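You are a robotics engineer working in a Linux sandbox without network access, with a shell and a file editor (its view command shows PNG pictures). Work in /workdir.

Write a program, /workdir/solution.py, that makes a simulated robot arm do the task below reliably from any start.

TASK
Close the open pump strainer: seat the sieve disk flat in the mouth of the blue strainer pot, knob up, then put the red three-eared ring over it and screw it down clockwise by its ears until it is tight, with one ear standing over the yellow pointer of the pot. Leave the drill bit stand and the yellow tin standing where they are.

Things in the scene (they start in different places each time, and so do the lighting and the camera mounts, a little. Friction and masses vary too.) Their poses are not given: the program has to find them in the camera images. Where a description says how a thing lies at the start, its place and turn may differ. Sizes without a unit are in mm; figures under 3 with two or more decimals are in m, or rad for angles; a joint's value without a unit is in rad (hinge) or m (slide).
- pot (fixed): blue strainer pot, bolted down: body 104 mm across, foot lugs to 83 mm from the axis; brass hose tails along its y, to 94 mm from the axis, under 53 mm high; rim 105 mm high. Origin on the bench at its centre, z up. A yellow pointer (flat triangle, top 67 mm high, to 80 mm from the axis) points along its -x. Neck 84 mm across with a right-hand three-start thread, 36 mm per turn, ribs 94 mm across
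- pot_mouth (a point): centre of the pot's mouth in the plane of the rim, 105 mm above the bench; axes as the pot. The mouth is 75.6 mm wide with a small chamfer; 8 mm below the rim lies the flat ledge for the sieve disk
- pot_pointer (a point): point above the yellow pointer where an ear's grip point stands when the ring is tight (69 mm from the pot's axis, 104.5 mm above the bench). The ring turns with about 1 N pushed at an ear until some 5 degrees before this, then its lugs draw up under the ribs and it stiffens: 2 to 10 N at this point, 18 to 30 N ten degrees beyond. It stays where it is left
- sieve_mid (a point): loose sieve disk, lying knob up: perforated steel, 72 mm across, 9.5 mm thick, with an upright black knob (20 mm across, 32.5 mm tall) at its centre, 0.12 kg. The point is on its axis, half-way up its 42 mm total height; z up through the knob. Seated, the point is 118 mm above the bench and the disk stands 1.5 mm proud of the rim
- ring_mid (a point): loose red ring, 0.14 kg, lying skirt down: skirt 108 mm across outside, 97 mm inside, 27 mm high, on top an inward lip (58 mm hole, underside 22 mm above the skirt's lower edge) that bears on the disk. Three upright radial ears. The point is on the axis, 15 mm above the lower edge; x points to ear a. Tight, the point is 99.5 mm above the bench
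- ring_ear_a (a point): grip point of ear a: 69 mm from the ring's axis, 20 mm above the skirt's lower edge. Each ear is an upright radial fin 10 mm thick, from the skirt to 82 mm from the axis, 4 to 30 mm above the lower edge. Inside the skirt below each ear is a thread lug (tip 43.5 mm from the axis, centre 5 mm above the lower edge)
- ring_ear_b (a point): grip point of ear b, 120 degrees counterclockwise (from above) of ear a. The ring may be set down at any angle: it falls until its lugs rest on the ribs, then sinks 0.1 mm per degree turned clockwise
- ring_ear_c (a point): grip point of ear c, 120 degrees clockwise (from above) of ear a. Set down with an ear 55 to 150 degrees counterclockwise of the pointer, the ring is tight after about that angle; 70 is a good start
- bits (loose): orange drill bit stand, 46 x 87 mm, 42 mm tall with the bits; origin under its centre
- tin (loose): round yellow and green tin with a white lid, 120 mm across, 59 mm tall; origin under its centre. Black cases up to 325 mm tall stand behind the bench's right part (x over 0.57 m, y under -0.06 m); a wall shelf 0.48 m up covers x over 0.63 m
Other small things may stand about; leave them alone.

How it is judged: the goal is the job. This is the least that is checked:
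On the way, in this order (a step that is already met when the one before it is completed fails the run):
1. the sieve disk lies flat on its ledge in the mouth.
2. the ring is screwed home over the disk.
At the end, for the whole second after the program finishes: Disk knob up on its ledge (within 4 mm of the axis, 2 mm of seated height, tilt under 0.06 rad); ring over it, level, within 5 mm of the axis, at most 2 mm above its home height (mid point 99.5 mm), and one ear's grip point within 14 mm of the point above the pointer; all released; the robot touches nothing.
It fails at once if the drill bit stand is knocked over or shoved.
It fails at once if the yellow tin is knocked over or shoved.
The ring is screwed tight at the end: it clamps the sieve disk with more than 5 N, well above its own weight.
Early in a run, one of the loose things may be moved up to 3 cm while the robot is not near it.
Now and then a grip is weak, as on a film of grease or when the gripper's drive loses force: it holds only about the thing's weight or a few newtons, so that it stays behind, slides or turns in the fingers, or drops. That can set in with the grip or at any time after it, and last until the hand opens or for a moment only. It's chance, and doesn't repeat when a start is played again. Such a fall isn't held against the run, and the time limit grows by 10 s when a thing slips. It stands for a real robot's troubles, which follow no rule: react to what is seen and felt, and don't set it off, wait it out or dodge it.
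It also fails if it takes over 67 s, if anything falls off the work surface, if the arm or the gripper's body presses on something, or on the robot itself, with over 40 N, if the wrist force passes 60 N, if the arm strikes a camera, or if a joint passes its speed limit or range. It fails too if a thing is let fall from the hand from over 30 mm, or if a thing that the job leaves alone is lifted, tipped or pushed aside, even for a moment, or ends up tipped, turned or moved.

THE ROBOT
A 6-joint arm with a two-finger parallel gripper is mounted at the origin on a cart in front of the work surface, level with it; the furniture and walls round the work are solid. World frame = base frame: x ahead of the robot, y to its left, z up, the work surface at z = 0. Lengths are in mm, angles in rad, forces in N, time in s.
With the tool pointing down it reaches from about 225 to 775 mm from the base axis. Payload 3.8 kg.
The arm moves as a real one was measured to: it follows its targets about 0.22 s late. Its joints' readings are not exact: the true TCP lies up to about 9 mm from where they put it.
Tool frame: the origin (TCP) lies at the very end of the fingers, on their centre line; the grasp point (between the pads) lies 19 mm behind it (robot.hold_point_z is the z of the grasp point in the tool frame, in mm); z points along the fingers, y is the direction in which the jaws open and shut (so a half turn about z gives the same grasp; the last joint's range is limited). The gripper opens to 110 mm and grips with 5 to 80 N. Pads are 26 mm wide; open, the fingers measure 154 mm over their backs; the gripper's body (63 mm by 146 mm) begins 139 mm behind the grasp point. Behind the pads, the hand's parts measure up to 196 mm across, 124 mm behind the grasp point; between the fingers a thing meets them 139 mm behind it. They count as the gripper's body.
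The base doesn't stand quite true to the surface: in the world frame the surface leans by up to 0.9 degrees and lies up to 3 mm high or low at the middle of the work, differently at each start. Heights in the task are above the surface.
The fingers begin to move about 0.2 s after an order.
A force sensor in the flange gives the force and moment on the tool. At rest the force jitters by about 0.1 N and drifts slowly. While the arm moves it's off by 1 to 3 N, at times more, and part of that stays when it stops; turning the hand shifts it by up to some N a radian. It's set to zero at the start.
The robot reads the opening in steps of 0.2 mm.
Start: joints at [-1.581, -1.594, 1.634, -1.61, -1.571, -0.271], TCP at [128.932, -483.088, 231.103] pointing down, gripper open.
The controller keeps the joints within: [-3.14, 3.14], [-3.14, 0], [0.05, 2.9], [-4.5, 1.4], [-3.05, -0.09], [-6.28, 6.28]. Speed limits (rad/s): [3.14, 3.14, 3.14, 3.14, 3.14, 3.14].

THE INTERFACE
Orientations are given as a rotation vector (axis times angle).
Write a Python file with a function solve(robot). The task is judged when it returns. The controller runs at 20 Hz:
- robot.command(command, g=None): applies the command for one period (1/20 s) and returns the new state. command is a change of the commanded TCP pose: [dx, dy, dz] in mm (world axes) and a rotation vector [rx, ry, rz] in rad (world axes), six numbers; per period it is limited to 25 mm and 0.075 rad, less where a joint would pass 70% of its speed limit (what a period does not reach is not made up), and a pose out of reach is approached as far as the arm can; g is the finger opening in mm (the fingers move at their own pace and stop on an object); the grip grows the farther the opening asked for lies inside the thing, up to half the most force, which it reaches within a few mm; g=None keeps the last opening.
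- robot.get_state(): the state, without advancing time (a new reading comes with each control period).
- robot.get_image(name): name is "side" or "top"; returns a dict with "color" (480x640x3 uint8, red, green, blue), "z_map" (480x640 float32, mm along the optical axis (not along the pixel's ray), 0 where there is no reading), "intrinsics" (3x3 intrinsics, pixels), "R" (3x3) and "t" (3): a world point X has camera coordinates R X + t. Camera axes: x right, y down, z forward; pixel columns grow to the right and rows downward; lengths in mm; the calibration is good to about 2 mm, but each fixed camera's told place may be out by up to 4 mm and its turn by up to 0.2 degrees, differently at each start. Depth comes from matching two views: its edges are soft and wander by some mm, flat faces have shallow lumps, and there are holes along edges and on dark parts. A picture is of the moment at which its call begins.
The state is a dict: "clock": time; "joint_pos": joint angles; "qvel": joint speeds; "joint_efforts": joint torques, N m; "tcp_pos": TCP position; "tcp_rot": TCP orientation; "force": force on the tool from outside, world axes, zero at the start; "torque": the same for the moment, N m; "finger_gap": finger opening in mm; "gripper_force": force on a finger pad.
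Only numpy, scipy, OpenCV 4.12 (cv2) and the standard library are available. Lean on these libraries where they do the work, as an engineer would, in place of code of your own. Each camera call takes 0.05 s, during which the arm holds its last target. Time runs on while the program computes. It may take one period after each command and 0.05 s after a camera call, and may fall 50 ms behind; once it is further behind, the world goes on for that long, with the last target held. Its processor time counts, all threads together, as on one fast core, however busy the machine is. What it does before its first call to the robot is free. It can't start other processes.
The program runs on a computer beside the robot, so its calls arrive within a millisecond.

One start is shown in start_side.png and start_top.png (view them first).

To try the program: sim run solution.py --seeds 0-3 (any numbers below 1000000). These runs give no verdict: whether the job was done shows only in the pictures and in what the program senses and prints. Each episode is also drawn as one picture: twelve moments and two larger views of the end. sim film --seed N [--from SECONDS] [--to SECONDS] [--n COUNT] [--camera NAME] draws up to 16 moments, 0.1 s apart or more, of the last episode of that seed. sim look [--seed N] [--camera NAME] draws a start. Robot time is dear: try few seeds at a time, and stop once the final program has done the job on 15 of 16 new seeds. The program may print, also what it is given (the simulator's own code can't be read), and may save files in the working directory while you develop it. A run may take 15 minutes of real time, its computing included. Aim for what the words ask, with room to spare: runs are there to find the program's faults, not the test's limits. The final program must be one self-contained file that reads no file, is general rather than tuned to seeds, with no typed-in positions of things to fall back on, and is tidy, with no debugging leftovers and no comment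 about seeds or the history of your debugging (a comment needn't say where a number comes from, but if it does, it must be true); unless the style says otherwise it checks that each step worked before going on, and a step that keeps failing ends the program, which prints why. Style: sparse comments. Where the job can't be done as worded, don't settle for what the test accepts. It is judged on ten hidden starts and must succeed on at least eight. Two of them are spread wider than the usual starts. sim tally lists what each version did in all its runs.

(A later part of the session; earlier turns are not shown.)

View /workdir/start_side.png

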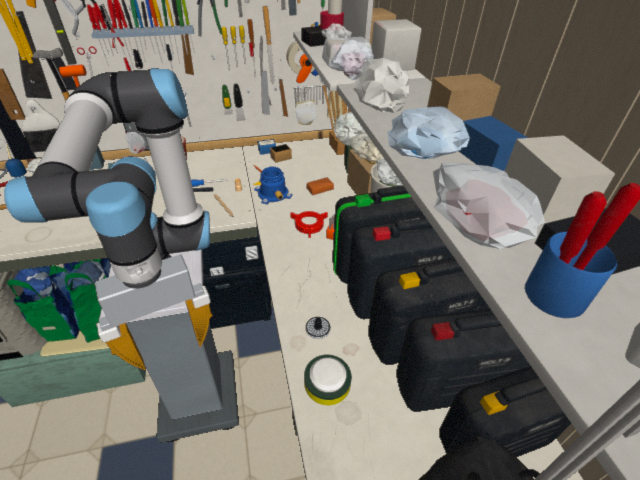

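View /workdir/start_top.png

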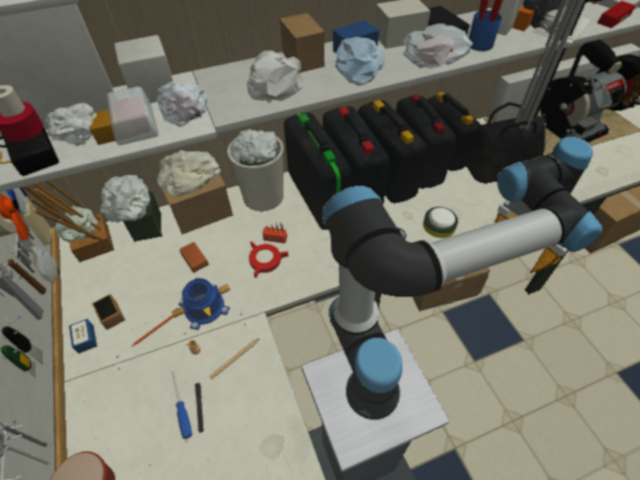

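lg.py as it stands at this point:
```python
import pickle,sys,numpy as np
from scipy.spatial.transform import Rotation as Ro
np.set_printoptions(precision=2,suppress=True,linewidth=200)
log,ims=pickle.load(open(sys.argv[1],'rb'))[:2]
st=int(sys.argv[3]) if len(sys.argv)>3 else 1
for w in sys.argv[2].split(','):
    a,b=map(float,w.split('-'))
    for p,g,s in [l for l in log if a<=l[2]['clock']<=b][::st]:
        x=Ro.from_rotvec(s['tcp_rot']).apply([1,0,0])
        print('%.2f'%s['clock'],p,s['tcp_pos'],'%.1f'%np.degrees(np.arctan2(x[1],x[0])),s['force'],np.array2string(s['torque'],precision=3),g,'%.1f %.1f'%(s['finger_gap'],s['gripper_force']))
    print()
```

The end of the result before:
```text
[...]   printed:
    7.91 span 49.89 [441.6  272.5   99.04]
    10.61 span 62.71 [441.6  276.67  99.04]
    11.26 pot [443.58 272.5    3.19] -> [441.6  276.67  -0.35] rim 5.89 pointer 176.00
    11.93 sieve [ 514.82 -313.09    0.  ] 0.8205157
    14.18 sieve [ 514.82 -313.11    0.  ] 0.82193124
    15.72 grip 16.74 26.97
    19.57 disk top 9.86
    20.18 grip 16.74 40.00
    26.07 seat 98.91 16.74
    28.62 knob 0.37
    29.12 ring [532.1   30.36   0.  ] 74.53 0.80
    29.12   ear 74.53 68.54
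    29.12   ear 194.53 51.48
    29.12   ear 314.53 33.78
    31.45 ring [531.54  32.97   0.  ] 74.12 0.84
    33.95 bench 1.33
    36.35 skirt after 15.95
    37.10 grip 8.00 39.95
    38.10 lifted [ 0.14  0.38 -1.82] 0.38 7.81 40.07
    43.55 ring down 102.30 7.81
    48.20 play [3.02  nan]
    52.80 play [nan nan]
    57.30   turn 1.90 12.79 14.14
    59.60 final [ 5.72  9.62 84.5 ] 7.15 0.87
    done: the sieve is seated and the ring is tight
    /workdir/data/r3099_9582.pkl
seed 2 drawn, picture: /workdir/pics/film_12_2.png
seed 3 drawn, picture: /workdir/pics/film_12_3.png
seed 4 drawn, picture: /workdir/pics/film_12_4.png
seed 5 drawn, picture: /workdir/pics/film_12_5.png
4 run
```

```bash
cd /workdir; python3 lg.py data/r2642_9686.pkl 13.8-14.5,17.3-17.9,21.8-22.9,37.4-39.6;  python3 lg.py data/r3099_9582.pkl 25.2-26.1,36.9-37.3,42.9-43.7; python3 lg.py data/r2985_9712.pkl 37-42.3 2
```

```text
13.81 [ 434.8  -273.2    16.59] [ 434.79 -273.18   16.98] -180.0 [-1.53 -0.26  0.19] [0.011 0.039 0.003] 16.0 53.9 0.0
13.86 [ 434.8  -273.2    16.59] [ 434.77 -273.18   16.83] 180.0 [-1.24 -0.26  0.02] [0.002 0.04  0.002] 16.0 44.8 0.0
13.91 [ 434.8  -273.2    16.59] [ 434.79 -273.18   16.73] -180.0 [-1.18  0.09  0.01] [0.007 0.042 0.004] 16.0 28.8 0.0
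13.96 [ 434.8  -273.2    16.59] [ 434.78 -273.28   16.7 ] 180.0 [-1.25 -1.36  0.62] [-0.384  0.017  0.001] 16.0 20.5 0.4
14.01 [ 434.8  -273.2    16.59] [ 434.81 -273.23   16.68] 180.0 [-1.39  0.03  0.95] [0.017 0.068 0.002] 16.0 17.7 8.6
14.06 [ 434.8  -273.2    16.59] [ 434.8  -273.23   16.67] 180.0 [-1.75  0.19  1.46] [ 0.116  0.157 -0.002] 16.0 16.9 22.7
14.11 [ 434.8  -273.2    16.59] [ 434.81 -273.22   16.67] -180.0 [-1.58  0.39  1.35] [ 0.146  0.169 -0.002] 16.0 16.7 26.4
14.16 [ 434.8  -273.2    16.59] [ 434.81 -273.22   16.66] -180.0 [-1.64  0.37  1.69] [ 0.149  0.188 -0.009] 40 16.7 27.2
14.21 [ 434.8  -273.2    16.59] [ 434.82 -273.22   16.67] -180.0 [-1.75  0.26  1.66] [0.165 0.191 0.001] 40 16.6 27.4
14.26 [ 434.8  -273.2    16.59] [ 434.82 -273.23   16.67] 180.0 [-1.79  0.36  1.7 ] [0.165 0.199 0.002] 40 16.6 27.4
14.31 [ 434.8  -273.2    16.59] [ 434.81 -273.22   16.66] -180.0 [-1.64  0.43  1.6 ] [ 0.168  0.197 -0.004] 40 16.6 27.4
14.36 [ 434.8  -273.2    16.59] [ 434.81 -273.23   16.65] -180.0 [-1.28  0.07  0.18] [ 0.015  0.038 -0.003] 40 25.9 0.0
14.41 [ 434.8  -273.2    16.59] [ 434.8  -273.2    16.61] -180.0 [-1.06 -0.06 -0.04] [ 0.008  0.046 -0.002] 40 35.0 0.0
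14.46 [ 434.8  -273.2    16.59] [ 434.79 -273.2    16.59] 180.0 [-1.17 -0.08  0.02] [0.007 0.031 0.004] 40 38.3 0.0

17.31 [ 434.8  -273.2     4.99] [ 434.82 -273.23    3.47] -90.0 [-1.14 -1.13 -0.35] [-0.002  0.033 -0.002] None 40.0 0.0
17.36 [ 434.8  -273.2     4.99] [ 434.82 -273.22    3.98] -90.0 [-1.53 -1.31 -0.18] [-0.005  0.04  -0.013] None 40.0 0.0
17.41 [ 434.8  -273.2     4.99] [ 434.82 -273.23    4.33] -90.0 [-1.61 -1.17 -0.2 ] [ 0.     0.047 -0.011] 0.0 40.0 0.0
17.46 [ 434.8  -273.2     4.99] [ 434.81 -273.22    4.56] -90.0 [-1.58 -1.19 -0.4 ] [-0.004  0.046 -0.01 ] 0.0 40.0 0.0
17.51 [ 434.8  -273.2     4.99] [ 434.81 -273.22    4.73] -90.0 [-1.53 -1.25 -0.52] [-0.009  0.044 -0.017] 0.0 40.0 0.0
17.56 [ 434.8  -273.2     4.99] [ 434.82 -273.22    4.82] -90.0 [-1.7  -1.08 -0.48] [-0.003  0.045 -0.006] 0.0 40.0 0.0
17.61 [ 434.8  -273.2     4.99] [ 434.81 -273.22    4.89] -90.0 [-1.48 -1.19 -0.37] [-0.     0.039 -0.013] 0.0 30.9 0.0
17.66 [ 434.8  -273.2     4.99] [ 434.85 -273.22    4.97] -90.0 [-3.71 -0.22  1.83] [ 0.275  0.575 -0.013] 0.0 16.7 40.3
17.71 [ 434.8  -273.2     4.99] [ 434.8  -273.24    5.  ] -90.0 [-1.96 -0.93  0.36] [ 0.042  0.162 -0.005] 0.0 16.7 40.0
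17.76 [ 434.8  -273.2     6.04] [ 434.8  -273.24    5.01] -90.0 [-1.59 -0.98  0.08] [ 0.014  0.104 -0.004] None 16.7 40.0
17.81 [ 434.8  -273.2     8.14] [ 434.79 -273.19    5.07] -90.1 [-1.35 -1.01 -1.61] [-0.024 -0.014 -0.001] None 16.7 40.0
17.86 [ 434.8  -273.2    11.28] [ 434.69 -273.09    5.35] -90.3 [-1.69 -0.81 -2.1 ] [ 0.011  0.036 -0.002] None 16.7 40.0

21.81 [497.73 -40.82 115.06] [497.65 -40.79 119.48] -180.0 [-0.88  0.01 -0.7 ] [0.004 0.044 0.   ] None 14.5 40.0
21.86 [497.73 -40.82 113.96] [497.65 -40.79 118.38] -180.0 [-0.65  0.26 -1.05] [0.006 0.047 0.   ] None 14.5 40.0
21.91 [497.73 -40.82 112.86] [497.67 -40.8  117.29] 180.0 [-0.98  0.27 -1.36] [ 0.012  0.048 -0.002] None 14.5 40.0
21.96 [497.73 -40.82 111.76] [497.67 -40.8  116.19] 180.0 [-1.45  0.07 -1.3 ] [ 0.007  0.054 -0.003] None 14.5 40.0
22.01 [497.73 -40.82 110.66] [497.66 -40.79 115.09] -180.0 [-1.05  0.19 -1.29] [0.016 0.047 0.009] None 14.5 40.0
22.06 [497.73 -40.82 109.56] [497.66 -40.8  113.98] -180.0 [-1.    0.15 -1.6 ] [0.015 0.055 0.008] None 14.5 40.0
22.11 [497.73 -40.82 108.46] [497.66 -40.79 112.89] -180.0 [-0.83 -0.47 -1.44] [0.009 0.051 0.002] None 14.5 40.0
22.16 [497.73 -40.82 107.36] [497.65 -40.79 111.77] -180.0 [-1.08 -0.28 -1.84] [0.005 0.036 0.007] None 14.5 40.0
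22.21 [497.73 -40.82 106.26] [497.73 -40.87 110.74] 180.0 [-0.07 -2.1   2.71] [-0.576 -0.247 -0.001] None 14.5 40.0
22.26 [497.73 -40.82 115.63] [498.   -41.24 110.02] 180.0 [-4.94 -1.31 14.77] [-0.391  1.283 -0.005] None 14.5 40.1
22.31 [497.73 -40.82 111.73] [497.99 -41.25 110.06] 180.0 [-2.59 -1.76  6.59] [-0.675  0.494 -0.001] None 14.5 40.0
22.36 [497.73 -40.82 111.73] [497.82 -41.02 110.55] 180.0 [-1.72  0.24 -0.72] [-0.037  0.093  0.016] 54.0 14.5 40.0
22.41 [497.73 -40.82 111.73] [497.72 -40.85 110.88] 180.0 [-1.41  0.17 -1.06] [0.014 0.057 0.004] 54.0 14.5 40.0
22.46 [497.73 -40.82 111.73] [497.69 -40.82 111.14] 180.0 [-1.58  0.41 -1.19] [0.012 0.055 0.001] 54.0 14.5 40.0
22.51 [497.73 -40.82 111.73] [497.67 -40.8  111.32] 180.0 [-1.48  0.14 -1.21] [0.017 0.048 0.   ] 54.0 14.5 40.0
22.56 [497.73 -40.82 111.73] [497.69 -40.81 111.45] -180.0 [-1.18 -0.05 -0.08] [0.007 0.036 0.004] 54.0 23.6 0.0
22.61 [497.73 -40.82 111.73] [497.74 -40.83 111.58] -180.0 [-1.23 -0.19 -0.17] [ 0.     0.052 -0.005] 54.0 40.0 0.0
22.66 [497.73 -40.82 111.73] [497.73 -40.83 111.64] -180.0 [-1.23  0.01 -0.24] [0.002 0.049 0.005] 54.0 49.1 0.0
22.71 [497.73 -40.82 111.73] [497.73 -40.81 111.68] -180.0 [-1.37  0.08  0.01] [0.004 0.053 0.006] 54.0 52.3 0.0
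22.76 [497.73 -40.82 111.73] [497.73 -40.81 111.69] -180.0 [-1.11  0.05 -0.16] [ 0.001  0.053 -0.001] 54.0 53.4 0.0
22.81 [497.73 -40.82 122.98] [497.72 -40.83 111.72] -180.0 [-1.07 -0.06 -0.44] [-0.009  0.038 -0.003] None 53.8 0.0
22.86 [497.73 -40.82 144.09] [497.54 -40.76 112.49] -180.0 [-0.8  -0.15 -2.45] [ 0.007  0.046 -0.004] None 53.9 0.0

37.44 [440.47  -6.42 104.26] [440.35  -6.37 107.81] 149.0 [-0.4  -0.26 -1.11] [0.059 0.116 0.008] None 7.6 39.9
37.49 [440.47  -6.42 103.36] [440.33  -6.37 106.91] 149.0 [-0.16  0.16 -1.2 ] [ 0.055  0.12  -0.   ] None 7.6 39.9
37.54 [440.47  -6.42 102.46] [440.34  -6.37 106.03] 149.0 [-0.38  0.2  -1.15] [0.059 0.127 0.003] None 7.6 39.9
37.59 [440.47  -6.42 101.56] [440.34  -6.37 105.12] 149.0 [-0.36 -0.   -1.49] [0.063 0.119 0.003] None 7.6 39.9
37.64 [440.47  -6.42 100.66] [440.34  -6.37 104.23] 149.0 [-0.07  0.1  -1.37] [0.065 0.132 0.001] None 7.6 39.9
37.69 [440.47  -6.42  99.76] [440.34  -6.36 103.33] 149.0 [-0.74 -0.   -1.54] [ 0.055  0.129 -0.005] None 7.6 39.9
37.74 [440.47  -6.42  98.86] [440.34  -6.35 102.42] 149.0 [-0.5  -0.14 -1.54] [0.056 0.125 0.004] None 7.6 39.9
37.79 [440.47  -6.42  97.96] [440.35  -6.36 101.53] 149.0 [-0.65  0.14 -1.17] [0.061 0.126 0.01 ] None 7.6 39.9
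37.84 [440.47  -6.42  97.06] [440.34  -6.36 100.62] 149.0 [-0.84 -0.09 -1.22] [0.053 0.135 0.014] None 7.6 39.9
37.89 [440.47  -6.42  96.16] [440.35  -6.37  99.73] 149.0 [-0.65  0.52 -1.34] [0.06  0.105 0.014] None 7.6 39.9
37.94 [440.47  -6.42  95.26] [440.39  -6.37  98.86] 149.0 [-0.57  0.32 -0.93] [ 0.035 -0.013  0.009] None 7.6 39.9
37.99 [440.47  -6.42  94.36] [440.47  -6.4   98.01] 149.0 [-0.02  0.19 -0.08] [-0.002 -0.166  0.02 ] None 7.6 39.9
38.04 [440.47  -6.42  93.46] [440.59  -6.43  97.2 ] 149.0 [ 0.8  -0.04  0.16] [-0.074 -0.518  0.036] None 7.6 39.9
38.09 [440.47  -6.42  92.56] [440.7   -6.47  96.37] 149.0 [ 0.92 -0.24  0.56] [-0.096 -0.526  0.027] None 7.6 39.9
38.14 [440.47  -6.42  91.66] [440.78  -6.5   95.53] 149.0 [ 1.56 -0.44  0.27] [-0.231 -0.894  0.033] None 7.6 39.9
38.19 [440.47  -6.42  90.76] [440.94  -6.56  94.72] 149.0 [ 2.99 -1.22  0.49] [-0.338 -1.326  0.05 ] None 7.6 39.9
38.24 [440.47  -6.42  89.86] [441.06  -6.59  93.88] 149.0 [ 3.36 -1.18  0.24] [-0.341 -1.482  0.071] None 7.6 39.9
38.29 [440.47  -6.42  88.96] [441.09  -6.59  93.  ] 149.0 [ 3.48 -1.09  0.68] [-0.328 -1.492  0.074] None 7.6 39.9
38.34 [440.47  -6.42  88.06] [441.09  -6.58  92.09] 149.0 [ 3.45 -0.72 -0.16] [-0.318 -1.516  0.076] None 7.6 39.9
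38.39 [440.47  -6.42  87.16] [441.11  -6.6   91.21] 149.0 [ 3.71 -0.57 -0.01] [-0.306 -1.529  0.074] None 7.6 39.9
38.44 [440.47  -6.42  86.26] [441.1   -6.62  90.3 ] 149.0 [ 2.96 -0.98  0.47] [-0.404 -1.378  0.078] None 7.6 40.0
38.49 [440.47  -6.42  85.36] [441.07  -6.65  89.41] 149.0 [ 2.79 -1.55  1.16] [-0.562 -1.269  0.052] None 7.6 40.0
38.54 [440.47  -6.42  84.46] [441.07  -6.7   88.52] 149.0 [ 2.7  -1.68  1.54] [-0.62  -1.182  0.048] None 7.6 40.0
38.59 [440.47  -6.42  92.47] [441.08  -6.74  87.66] 149.0 [ 2.8  -1.72  1.45] [-0.757 -1.213  0.043] None 7.6 40.0
38.64 [440.47  -6.42  89.37] [440.97  -6.73  87.41] 149.0 [ 3.56 -2.25  0.82] [-0.881 -1.54   0.06 ] None 7.6 40.0
38.69 [440.47  -6.42  93.37] [441.07  -6.78  88.22] 149.0 [ 3.33 -1.91  1.12] [-0.845 -1.321  0.038] None 7.6 40.0
38.74 [440.47  -6.42  93.37] [441.09  -6.81  89.09] 149.0 [ 4.18 -2.74 -1.44] [-1.041 -1.664  0.054] None 7.6 40.0
38.79 [440.47  -6.42  93.37] [441.12  -6.85  90.26] 149.0 [ 4.42 -2.98 -1.57] [-0.999 -1.709  0.019] None 7.6 40.0
38.84 [440.47  -6.42  93.37] [441.15  -6.82  91.29] 149.0 [ 5.23 -2.76 -2.53] [-0.86  -1.858  0.024] None 7.6 40.0
38.89 [440.47  -6.42  93.37] [441.15  -6.75  92.05] 149.0 [ 5.31 -2.42 -2.51] [-0.691 -1.959  0.049] None 7.6 40.0
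38.94 [440.47  -6.42  93.37] [441.18  -6.74  92.61] 149.0 [ 5.83 -2.26 -3.42] [-0.742 -2.114  0.048] None 7.6 40.0
38.99 [440.47  -6.42  93.37] [441.19  -6.71  92.97] 149.0 [ 6.56 -2.15 -3.39] [-0.735 -2.194  0.051] None 7.6 40.0
39.04 [440.47  -6.42  93.37] [441.22  -6.73  93.22] 149.0 [ 6.78 -2.48 -3.43] [-0.758 -2.268  0.061] None 7.6 40.0
39.09 [440.47  -6.42  93.37] [441.22  -6.74  93.37] 149.0 [ 7.03 -2.35 -3.41] [-0.772 -2.306  0.066] None 7.6 40.0
39.14 [440.47  -6.42  93.37] [441.24  -6.73  93.48] 149.0 [ 7.25 -2.3  -3.53] [-0.705 -2.353  0.068] None 7.6 40.0
39.19 [440.47  -6.42  93.37] [441.26  -6.73  93.56] 149.0 [ 7.33 -2.29 -3.54] [-0.726 -2.411  0.067] None 7.6 40.0
39.24 [440.47  -6.42  93.37] [441.26  -6.73  93.59] 149.0 [ 7.38 -2.4  -3.5 ] [-0.733 -2.421  0.064] None 7.6 40.0
39.29 [440.47  -6.42  93.37] [441.25  -6.72  93.61] 149.0 [ 7.63 -2.16 -3.8 ] [-0.736 -2.437  0.066] None 7.6 40.0
39.34 [440.47  -6.42  93.37] [441.25  -6.72  93.63] 149.0 [ 7.81 -2.13 -3.65] [-0.748 -2.448  0.069] None 7.6 40.0
39.39 [440.47  -6.42  93.37] [441.25  -6.72  93.64] 149.0 [ 7.56 -2.27 -3.78] [-0.743 -2.455  0.064] None 7.6 40.0
39.44 [440.47  -6.42  93.37] [441.25  -6.73  93.65] 149.0 [ 7.8  -2.42 -3.62] [-0.74  -2.45   0.061] None 7.6 40.0
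39.49 [440.47  -6.42  93.37] [441.24  -6.72  93.65] 149.0 [ 7.59 -2.28 -3.74] [-0.74  -2.442  0.074] None 7.6 40.0
39.54 [440.47  -6.42  93.37] [441.26  -6.72  93.65] 149.0 [ 7.61 -2.1  -3.68] [-0.746 -2.457  0.069] None 7.6 40.0
39.59 [440.47  -6.42  93.37] [441.25  -6.73  93.65] 149.0 [ 7.71 -2.23 -3.65] [-0.743 -2.449  0.072] None 7.6 40.0

25.23 [441.6  276.67 121.85] [441.54 276.66 126.27] 180.0 [-0.91 -2.38 -0.83] [-0.154  0.103 -0.085] None 16.7 40.0
25.27 [441.6  276.67 120.75] [441.54 276.66 125.17] 180.0 [-1.18 -2.39 -0.52] [-0.149  0.121 -0.091] None 16.7 40.0
25.32 [441.6  276.67 119.65] [441.54 276.66 124.07] 180.0 [-1.2  -1.92 -0.78] [-0.129  0.136 -0.093] None 16.7 40.0
25.38 [441.6  276.67 118.55] [441.54 276.66 122.98] 180.0 [-1.   -1.77 -0.77] [-0.126  0.118 -0.085] None 16.7 40.0
25.43 [441.6  276.67 117.45] [441.54 276.67 121.87] 180.0 [-1.05 -1.76 -0.83] [-0.149  0.115 -0.079] None 16.7 40.0
25.48 [441.6  276.67 116.35] [441.53 276.67 120.76] 180.0 [-0.97 -1.91 -0.53] [-0.135  0.126 -0.087] None 16.7 40.0
25.52 [441.6  276.67 115.25] [441.53 276.67 119.67] -180.0 [-1.07 -1.98 -0.94] [-0.15   0.117 -0.086] None 16.7 40.0
25.57 [441.6  276.67 114.15] [441.54 276.66 118.58] 180.0 [-0.93 -1.92 -0.48] [-0.142  0.117 -0.092] None 16.7 40.0
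25.62 [441.6  276.67 113.05] [441.54 276.66 117.48] 180.0 [-1.29 -2.06 -0.36] [-0.149  0.119 -0.09 ] None 16.7 40.0
25.68 [441.6  276.67 111.95] [441.54 276.66 116.38] 180.0 [-0.32 -1.73 -0.44] [-0.15   0.104 -0.082] None 16.7 40.0
25.73 [441.6  276.67 110.85] [441.53 276.66 115.27] 180.0 [-0.68 -1.54 -0.42] [-0.142  0.108 -0.076] None 16.7 40.0
25.77 [441.6  276.67 109.75] [441.53 276.66 114.17] 180.0 [-1.25 -2.39 -0.01] [-0.151  0.123 -0.097] None 16.7 40.0
25.82 [441.6  276.67 108.65] [441.53 276.66 113.07] 180.0 [-1.17 -2.28 -0.47] [-0.16   0.109 -0.089] None 16.7 40.0
25.88 [441.6  276.67 107.55] [441.54 276.66 111.97] 180.0 [-0.98 -2.02 -0.33] [-0.145  0.117 -0.088] None 16.7 40.0
25.93 [441.6  276.67 106.45] [441.52 276.68 110.87] -180.0 [-1.18 -1.66 -0.6 ] [-0.143  0.11  -0.082] None 16.7 40.0
25.98 [441.6  276.67 105.35] [441.89 276.68 110.06] 180.0 [ 0.18 -3.92  7.93] [-0.586 -0.125 -0.055] None 16.7 40.0
26.02 [441.6  276.67 115.46] [442.29 276.59 109.43] 180.0 [-0.96 -6.6  15.83] [-1.37   0.332 -0.071] None 16.7 40.0
26.07 [441.6  276.67 111.56] [442.31 276.47 109.47] 180.0 [-1.68 -4.78 11.46] [-0.946  0.484 -0.067] None 16.7 40.1

36.90 [545.86  94.42   2.01] [545.87  94.56   1.99] 74.1 [ 0.98  0.43 -0.34] [ 0.168 -0.055  0.012] 0.0 13.9 0.3
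36.95 [545.86  94.42   2.01] [545.87  94.53   2.01] 74.1 [ 1.18  0.53 -0.19] [ 0.163 -0.069  0.013] 0.0 13.9 0.3
37.00 [545.86  94.42   2.01] [545.81  94.53   1.99] 74.1 [-0.49  1.16  2.38] [ 0.368  0.53  -0.055] 0.0 8.0 40.0
37.05 [545.86  94.42   2.01] [545.84  94.5    2.05] 74.1 [0.55 0.3  1.84] [ 0.13  0.32 -0.01] 0.0 8.0 39.9
37.10 [545.86  94.42   2.01] [545.84  94.5    2.06] 74.1 [0.42 0.57 1.49] [ 0.142  0.306 -0.021] 0.0 8.0 39.9
37.15 [545.86  94.42   4.51] [545.84  94.48   2.07] 74.1 [0.8  0.44 1.4 ] [ 0.153  0.279 -0.025] None 8.0 39.9
37.20 [545.86  94.42   9.51] [545.76  94.49   2.22] 74.1 [0.63 0.44 0.4 ] [ 0.133  0.218 -0.019] None 8.0 39.9
37.25 [545.86  94.42  14.51] [545.63  94.49   3.  ] 74.1 [ 0.97 -0.3  -2.13] [ 0.095 -0.061  0.03 ] None 7.8 40.0
37.30 [545.86  94.42  19.51] [545.55  94.48   4.82] 74.1 [ 0.7  -0.11 -2.14] [ 0.11  -0.034  0.012] None 7.8 40.1

42.90 [419.85 213.51 111.75] [419.72 213.47 115.26] -109.0 [ 0.22 -3.61 -1.54] [-0.34   0.075 -0.15 ] None 7.8 40.1
42.95 [419.85 213.51 110.85] [419.72 213.47 114.37] -109.0 [ 0.54 -3.63 -1.29] [-0.33   0.056 -0.155] None 7.8 40.1
43.00 [419.85 213.51 109.95] [419.72 213.47 113.48] -109.0 [ 0.34 -3.13 -1.57] [-0.331  0.077 -0.153] None 7.8 40.1
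43.05 [419.85 213.51 109.05] [419.73 213.47 112.58] -109.0 [ 0.57 -3.23 -1.53] [-0.326  0.066 -0.141] None 7.8 40.1
43.10 [419.85 213.51 108.15] [419.72 213.47 111.69] -109.0 [-0.09 -3.57 -1.28] [-0.325  0.076 -0.15 ] None 7.8 40.1
43.15 [419.85 213.51 107.25] [419.72 213.47 110.79] -109.0 [-0.18 -3.78 -1.69] [-0.327  0.091 -0.149] None 7.8 40.1
43.20 [419.85 213.51 106.35] [419.72 213.47 109.89] -109.0 [ 0.09 -3.48 -1.63] [-0.322  0.075 -0.145] None 7.8 40.1
43.25 [419.85 213.51 105.45] [419.72 213.47 108.99] -109.0 [ 0.26 -3.71 -1.16] [-0.33   0.047 -0.156] None 7.8 40.1
43.30 [419.85 213.51 104.55] [419.75 213.49 108.13] -109.0 [ 0.3  -3.88  0.55] [-0.196  0.083 -0.135] None 7.8 40.0
43.35 [419.85 213.51 103.65] [419.84 213.55 107.32] -109.0 [ 0.39 -3.47  0.91] [-0.095  0.086 -0.12 ] None 7.8 40.0
43.40 [419.85 213.51 102.75] [419.87 213.58 106.46] -109.0 [-0.09 -3.29  1.16] [ 0.031  0.065 -0.121] None 7.8 40.0
43.45 [419.85 213.51 101.85] [419.9  213.62 105.6 ] -109.0 [-0.27 -2.75  1.64] [ 0.178  0.064 -0.111] None 7.8 40.0
43.50 [419.85 213.51 109.55] [419.91 213.69 104.74] -109.0 [ 0.36 -2.58  1.65] [ 0.325  0.019 -0.116] None 7.8 40.1
43.55 [419.85 213.51 106.45] [419.78 213.72 104.46] -109.0 [ 0.57 -1.57  0.4 ] [ 0.593 -0.118 -0.16 ] None 7.8 40.1
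43.60 [419.85 213.51 110.45] [419.8  213.72 105.12] -109.0 [ 0.09 -2.96 -0.45] [ 0.095  0.06  -0.112] None 7.8 40.0
43.65 [419.85 213.51 110.45] [419.76 213.6  105.9 ] -109.0 [ 0.32 -3.49 -1.12] [-0.057  0.052 -0.135] None 7.8 40.0
43.70 [419.85 213.51 110.45] [419.75 213.55 107.  ] -109.0 [ 0.19 -3.77 -1.2 ] [-0.215  0.082 -0.147] None 7.8 40.0

37.04 [482.91 -21.01 107.99] [482.78 -21.01 111.52] -125.0 [-1.08  1.79 -1.12] [-0.093  0.094 -0.002] None 7.8 40.0
37.14 [482.91 -21.01 106.19] [482.79 -21.01 109.75] -125.0 [-0.82  1.85 -1.54] [-0.085  0.098 -0.011] None 7.8 40.0
37.24 [482.91 -21.01 104.39] [482.78 -21.   107.95] -125.0 [-1.23  1.82 -1.49] [-0.092  0.092 -0.005] None 7.8 40.0
37.34 [482.91 -21.01 102.59] [482.79 -21.   106.15] -125.0 [-1.14  2.16 -1.25] [-0.089  0.098 -0.013] None 7.8 40.0
37.44 [482.91 -21.01 100.79] [482.79 -21.   104.36] -125.0 [-1.61  1.62 -1.57] [-0.104  0.105 -0.002] None 7.8 40.0
37.54 [482.91 -21.01  98.99] [482.78 -21.01 102.55] -125.0 [-1.71  1.59 -1.14] [-0.092  0.092 -0.   ] None 7.8 40.0
37.64 [482.91 -21.01  97.19] [482.87 -20.85 100.8 ] -125.0 [-0.71  3.28  0.14] [ 0.659 -0.127  0.037] None 7.8 40.0
37.74 [482.91 -21.01  95.39] [482.9  -20.71  99.01] -125.0 [-0.59  3.7  -1.02] [ 0.744 -0.125  0.04 ] None 7.8 40.0
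37.84 [482.91 -21.01  93.59] [482.89 -20.7   97.2 ] -125.0 [-0.31  3.48 -0.42] [ 0.723 -0.117  0.039] None 7.8 40.0
37.94 [482.91 -21.01  91.79] [482.97 -20.73  95.46] -125.0 [-0.79  3.04  0.91] [ 0.645 -0.304  0.033] None 7.8 40.0
38.04 [482.91 -21.01  89.99] [483.13 -20.8   93.78] -125.0 [0.14 2.86 1.2 ] [ 0.584 -0.618 -0.009] None 7.8 40.0
38.14 [482.91 -21.01  88.19] [483.28 -20.82  92.09] -125.0 [0.96 3.02 1.19] [ 0.631 -0.871 -0.038] None 7.8 40.0
38.24 [482.91 -21.01  86.39] [483.47 -20.72  90.39] -125.0 [2.59 4.57 1.69] [ 1.207 -1.568 -0.051] None 7.8 40.1
38.34 [482.91 -21.01  91.25] [483.5  -20.57  89.28] -125.0 [ 4.61  5.42 -0.21] [ 1.315 -1.959 -0.094] None 7.8 40.1
38.44 [482.91 -21.01  95.25] [483.53 -20.43  90.81] -125.0 [ 5.7   6.03 -2.38] [ 1.579 -2.184 -0.098] None 7.8 40.0
38.54 [482.91 -21.01  95.25] [483.61 -20.28  92.99] -125.0 [ 6.66  8.2  -3.81] [ 1.915 -2.507 -0.091] None 7.8 40.0
38.64 [482.91 -21.01  95.25] [483.67 -20.15  94.3 ] -125.0 [ 7.65  8.77 -4.67] [ 2.101 -2.779 -0.095] None 7.8 40.0
38.74 [482.91 -21.01  95.25] [483.69 -20.09  94.89] -125.0 [ 8.07  8.99 -4.94] [ 2.196 -2.912 -0.111] None 7.8 40.0
38.84 [482.91 -21.01  95.25] [483.73 -20.06  95.15] -125.0 [ 8.42  9.27 -5.3 ] [ 2.23 -3.02 -0.13] None 7.8 40.0
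38.94 [482.91 -21.01  95.25] [483.71 -20.04  95.24] -125.0 [ 8.76  9.19 -5.03] [ 2.248 -3.072 -0.127] None 7.8 40.0
39.04 [482.91 -21.01  95.25] [483.7  -20.04  95.27] -125.0 [ 8.81  9.3  -5.42] [ 2.256 -3.083 -0.137] None 7.8 40.0
39.14 [482.91 -21.01  95.25] [483.71 -20.04  95.29] -125.0 [ 8.65  9.36 -5.33] [ 2.248 -3.082 -0.128] None 7.8 40.0
39.24 [482.91 -21.01  95.25] [483.71 -20.03  95.3 ] -125.0 [ 8.69  9.19 -5.3 ] [ 2.261 -3.082 -0.133] None 7.8 40.0
39.34 [482.91 -21.01  95.25] [483.71 -20.03  95.29] -125.0 [ 8.84  9.38 -5.43] [ 2.253 -3.089 -0.126] None 7.8 40.0
39.44 [482.91 -21.01  95.25] [483.69 -20.02  95.28] -125.0 [ 8.84  9.17 -5.45] [ 2.254 -3.095 -0.13 ] None 7.8 40.0
39.54 [482.83 -21.13  95.25] [483.7  -20.02  95.29] -125.0 [ 8.54  9.37 -5.2 ] [ 2.253 -3.089 -0.127] None 7.8 40.0
39.64 [482.48 -21.63  95.25] [483.69 -20.05  95.3 ] -125.0 [ 9.26  9.74 -5.46] [ 2.435 -3.243 -0.116] None 7.8 40.0
39.74 [484.56 -18.66  95.25] [483.65 -20.11  95.33] -125.0 [10.57 11.33 -5.9 ] [ 2.938 -3.72  -0.105] None 7.8 40.0
39.84 [482.91 -21.01  95.25] [483.81 -19.85  95.3 ] -125.0 [ 5.17  6.45 -4.04] [ 1.377 -2.071 -0.119] None 7.8 40.0
39.94 [482.91 -21.01  95.25] [483.82 -19.86  95.28] -125.0 [ 5.09  6.97 -3.73] [ 1.462 -2.087 -0.101] None 7.8 40.0
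40.04 [482.91 -21.01  95.25] [483.77 -19.95  95.3 ] -125.0 [ 6.44  7.8  -4.49] [ 1.875 -2.557 -0.101] None 7.8 40.0
40.14 [482.91 -21.01  95.25] [483.74 -20.    95.32] -125.0 [ 7.79  8.52 -4.95] [ 2.109 -2.823 -0.106] None 7.8 40.0
40.24 [482.91 -21.01  95.25] [483.73 -20.02  95.32] -125.0 [ 7.97  9.04 -4.88] [ 2.219 -2.951 -0.11 ] None 7.8 40.0
40.34 [482.91 -21.01  95.25] [483.73 -20.03  95.32] -125.0 [ 8.36  9.15 -5.12] [ 2.261 -3.    -0.119] None 7.8 40.0
40.44 [482.91 -21.01  95.25] [483.71 -20.03  95.31] -125.0 [ 8.27  9.11 -4.83] [ 2.264 -3.028 -0.106] None 7.8 40.0
40.54 [482.91 -21.01  95.25] [483.72 -20.03  95.32] -125.0 [ 8.52  9.23 -5.18] [ 2.272 -3.038 -0.106] None 7.8 40.0
40.64 [482.91 -21.01  95.25] [483.72 -20.03  95.33] -125.0 [ 8.42  9.22 -5.02] [ 2.274 -3.037 -0.12 ] None 7.8 40.0
40.74 [482.91 -21.01  95.25] [483.71 -20.02  95.31] -125.0 [ 8.39  9.13 -5.13] [ 2.274 -3.043 -0.114] None 7.8 40.0
40.84 [482.91 -21.01  95.25] [483.71 -20.03  95.32] -125.0 [ 8.36  9.17 -5.07] [ 2.271 -3.04  -0.117] None 7.8 40.0
40.94 [482.91 -21.01  95.25] [483.72 -20.03  95.32] -125.0 [ 8.46  8.94 -5.19] [ 2.28  -3.044 -0.112] None 7.8 40.0
41.04 [483.17 -20.64  95.25] [483.73 -20.02  95.32] -125.0 [ 8.32  8.95 -4.99] [ 2.249 -3.003 -0.108] None 7.8 40.0
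41.14 [483.51 -20.15  95.25] [483.76 -19.93  95.31] -125.0 [ 7.25  8.16 -4.6 ] [ 1.998 -2.679 -0.097] None 7.8 40.0
41.24 [483.19 -20.62  95.25] [483.79 -19.88  95.3 ] -125.0 [ 6.53  7.61 -4.09] [ 1.772 -2.41  -0.098] None 7.8 40.0
41.34 [482.91 -21.01  95.25] [483.75 -19.97  95.29] -125.0 [ 6.99  7.66 -4.35] [ 1.87  -2.552 -0.098] None 7.8 40.0
41.44 [482.91 -21.01  95.25] [483.74 -20.    95.31] -125.0 [ 7.44  8.25 -4.63] [ 2.073 -2.801 -0.115] None 7.8 40.0
41.54 [482.91 -21.01  95.25] [483.73 -20.03  95.33] -125.0 [ 8.34  8.76 -4.93] [ 2.196 -2.94  -0.111] None 7.8 40.0
41.64 [482.91 -21.01  95.25] [483.72 -20.01  95.32] -125.0 [ 8.17  8.99 -4.95] [ 2.238 -2.998 -0.112] None 7.8 40.0
41.74 [482.91 -21.01  95.25] [483.72 -20.03  95.32] -125.0 [ 8.41  9.14 -5.24] [ 2.27  -3.031 -0.119] None 7.8 40.0
41.84 [482.91 -21.01  95.25] [483.72 -20.03  95.32] -125.0 [ 8.36  8.98 -5.12] [ 2.273 -3.036 -0.113] None 7.8 40.0
41.94 [482.91 -21.01  95.25] [483.71 -20.03  95.32] -125.0 [ 8.42  9.11 -5.22] [ 2.275 -3.039 -0.123] None 7.8 40.0
42.04 [482.91 -21.01  95.25] [483.72 -20.03  95.32] -125.0 [ 8.59  9.1  -4.99] [ 2.278 -3.04  -0.112] None 7.8 40.0
42.14 [482.91 -21.01  95.25] [483.72 -20.03  95.33] -125.0 [ 8.23  8.98 -5.04] [ 2.278 -3.04  -0.122] None 7.8 40.0
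42.24 [482.91 -21.01  95.25] [483.71 -20.02  95.32] -125.0 [ 8.41  9.12 -5.17] [ 2.277 -3.045 -0.109] None 7.8 40.0
```

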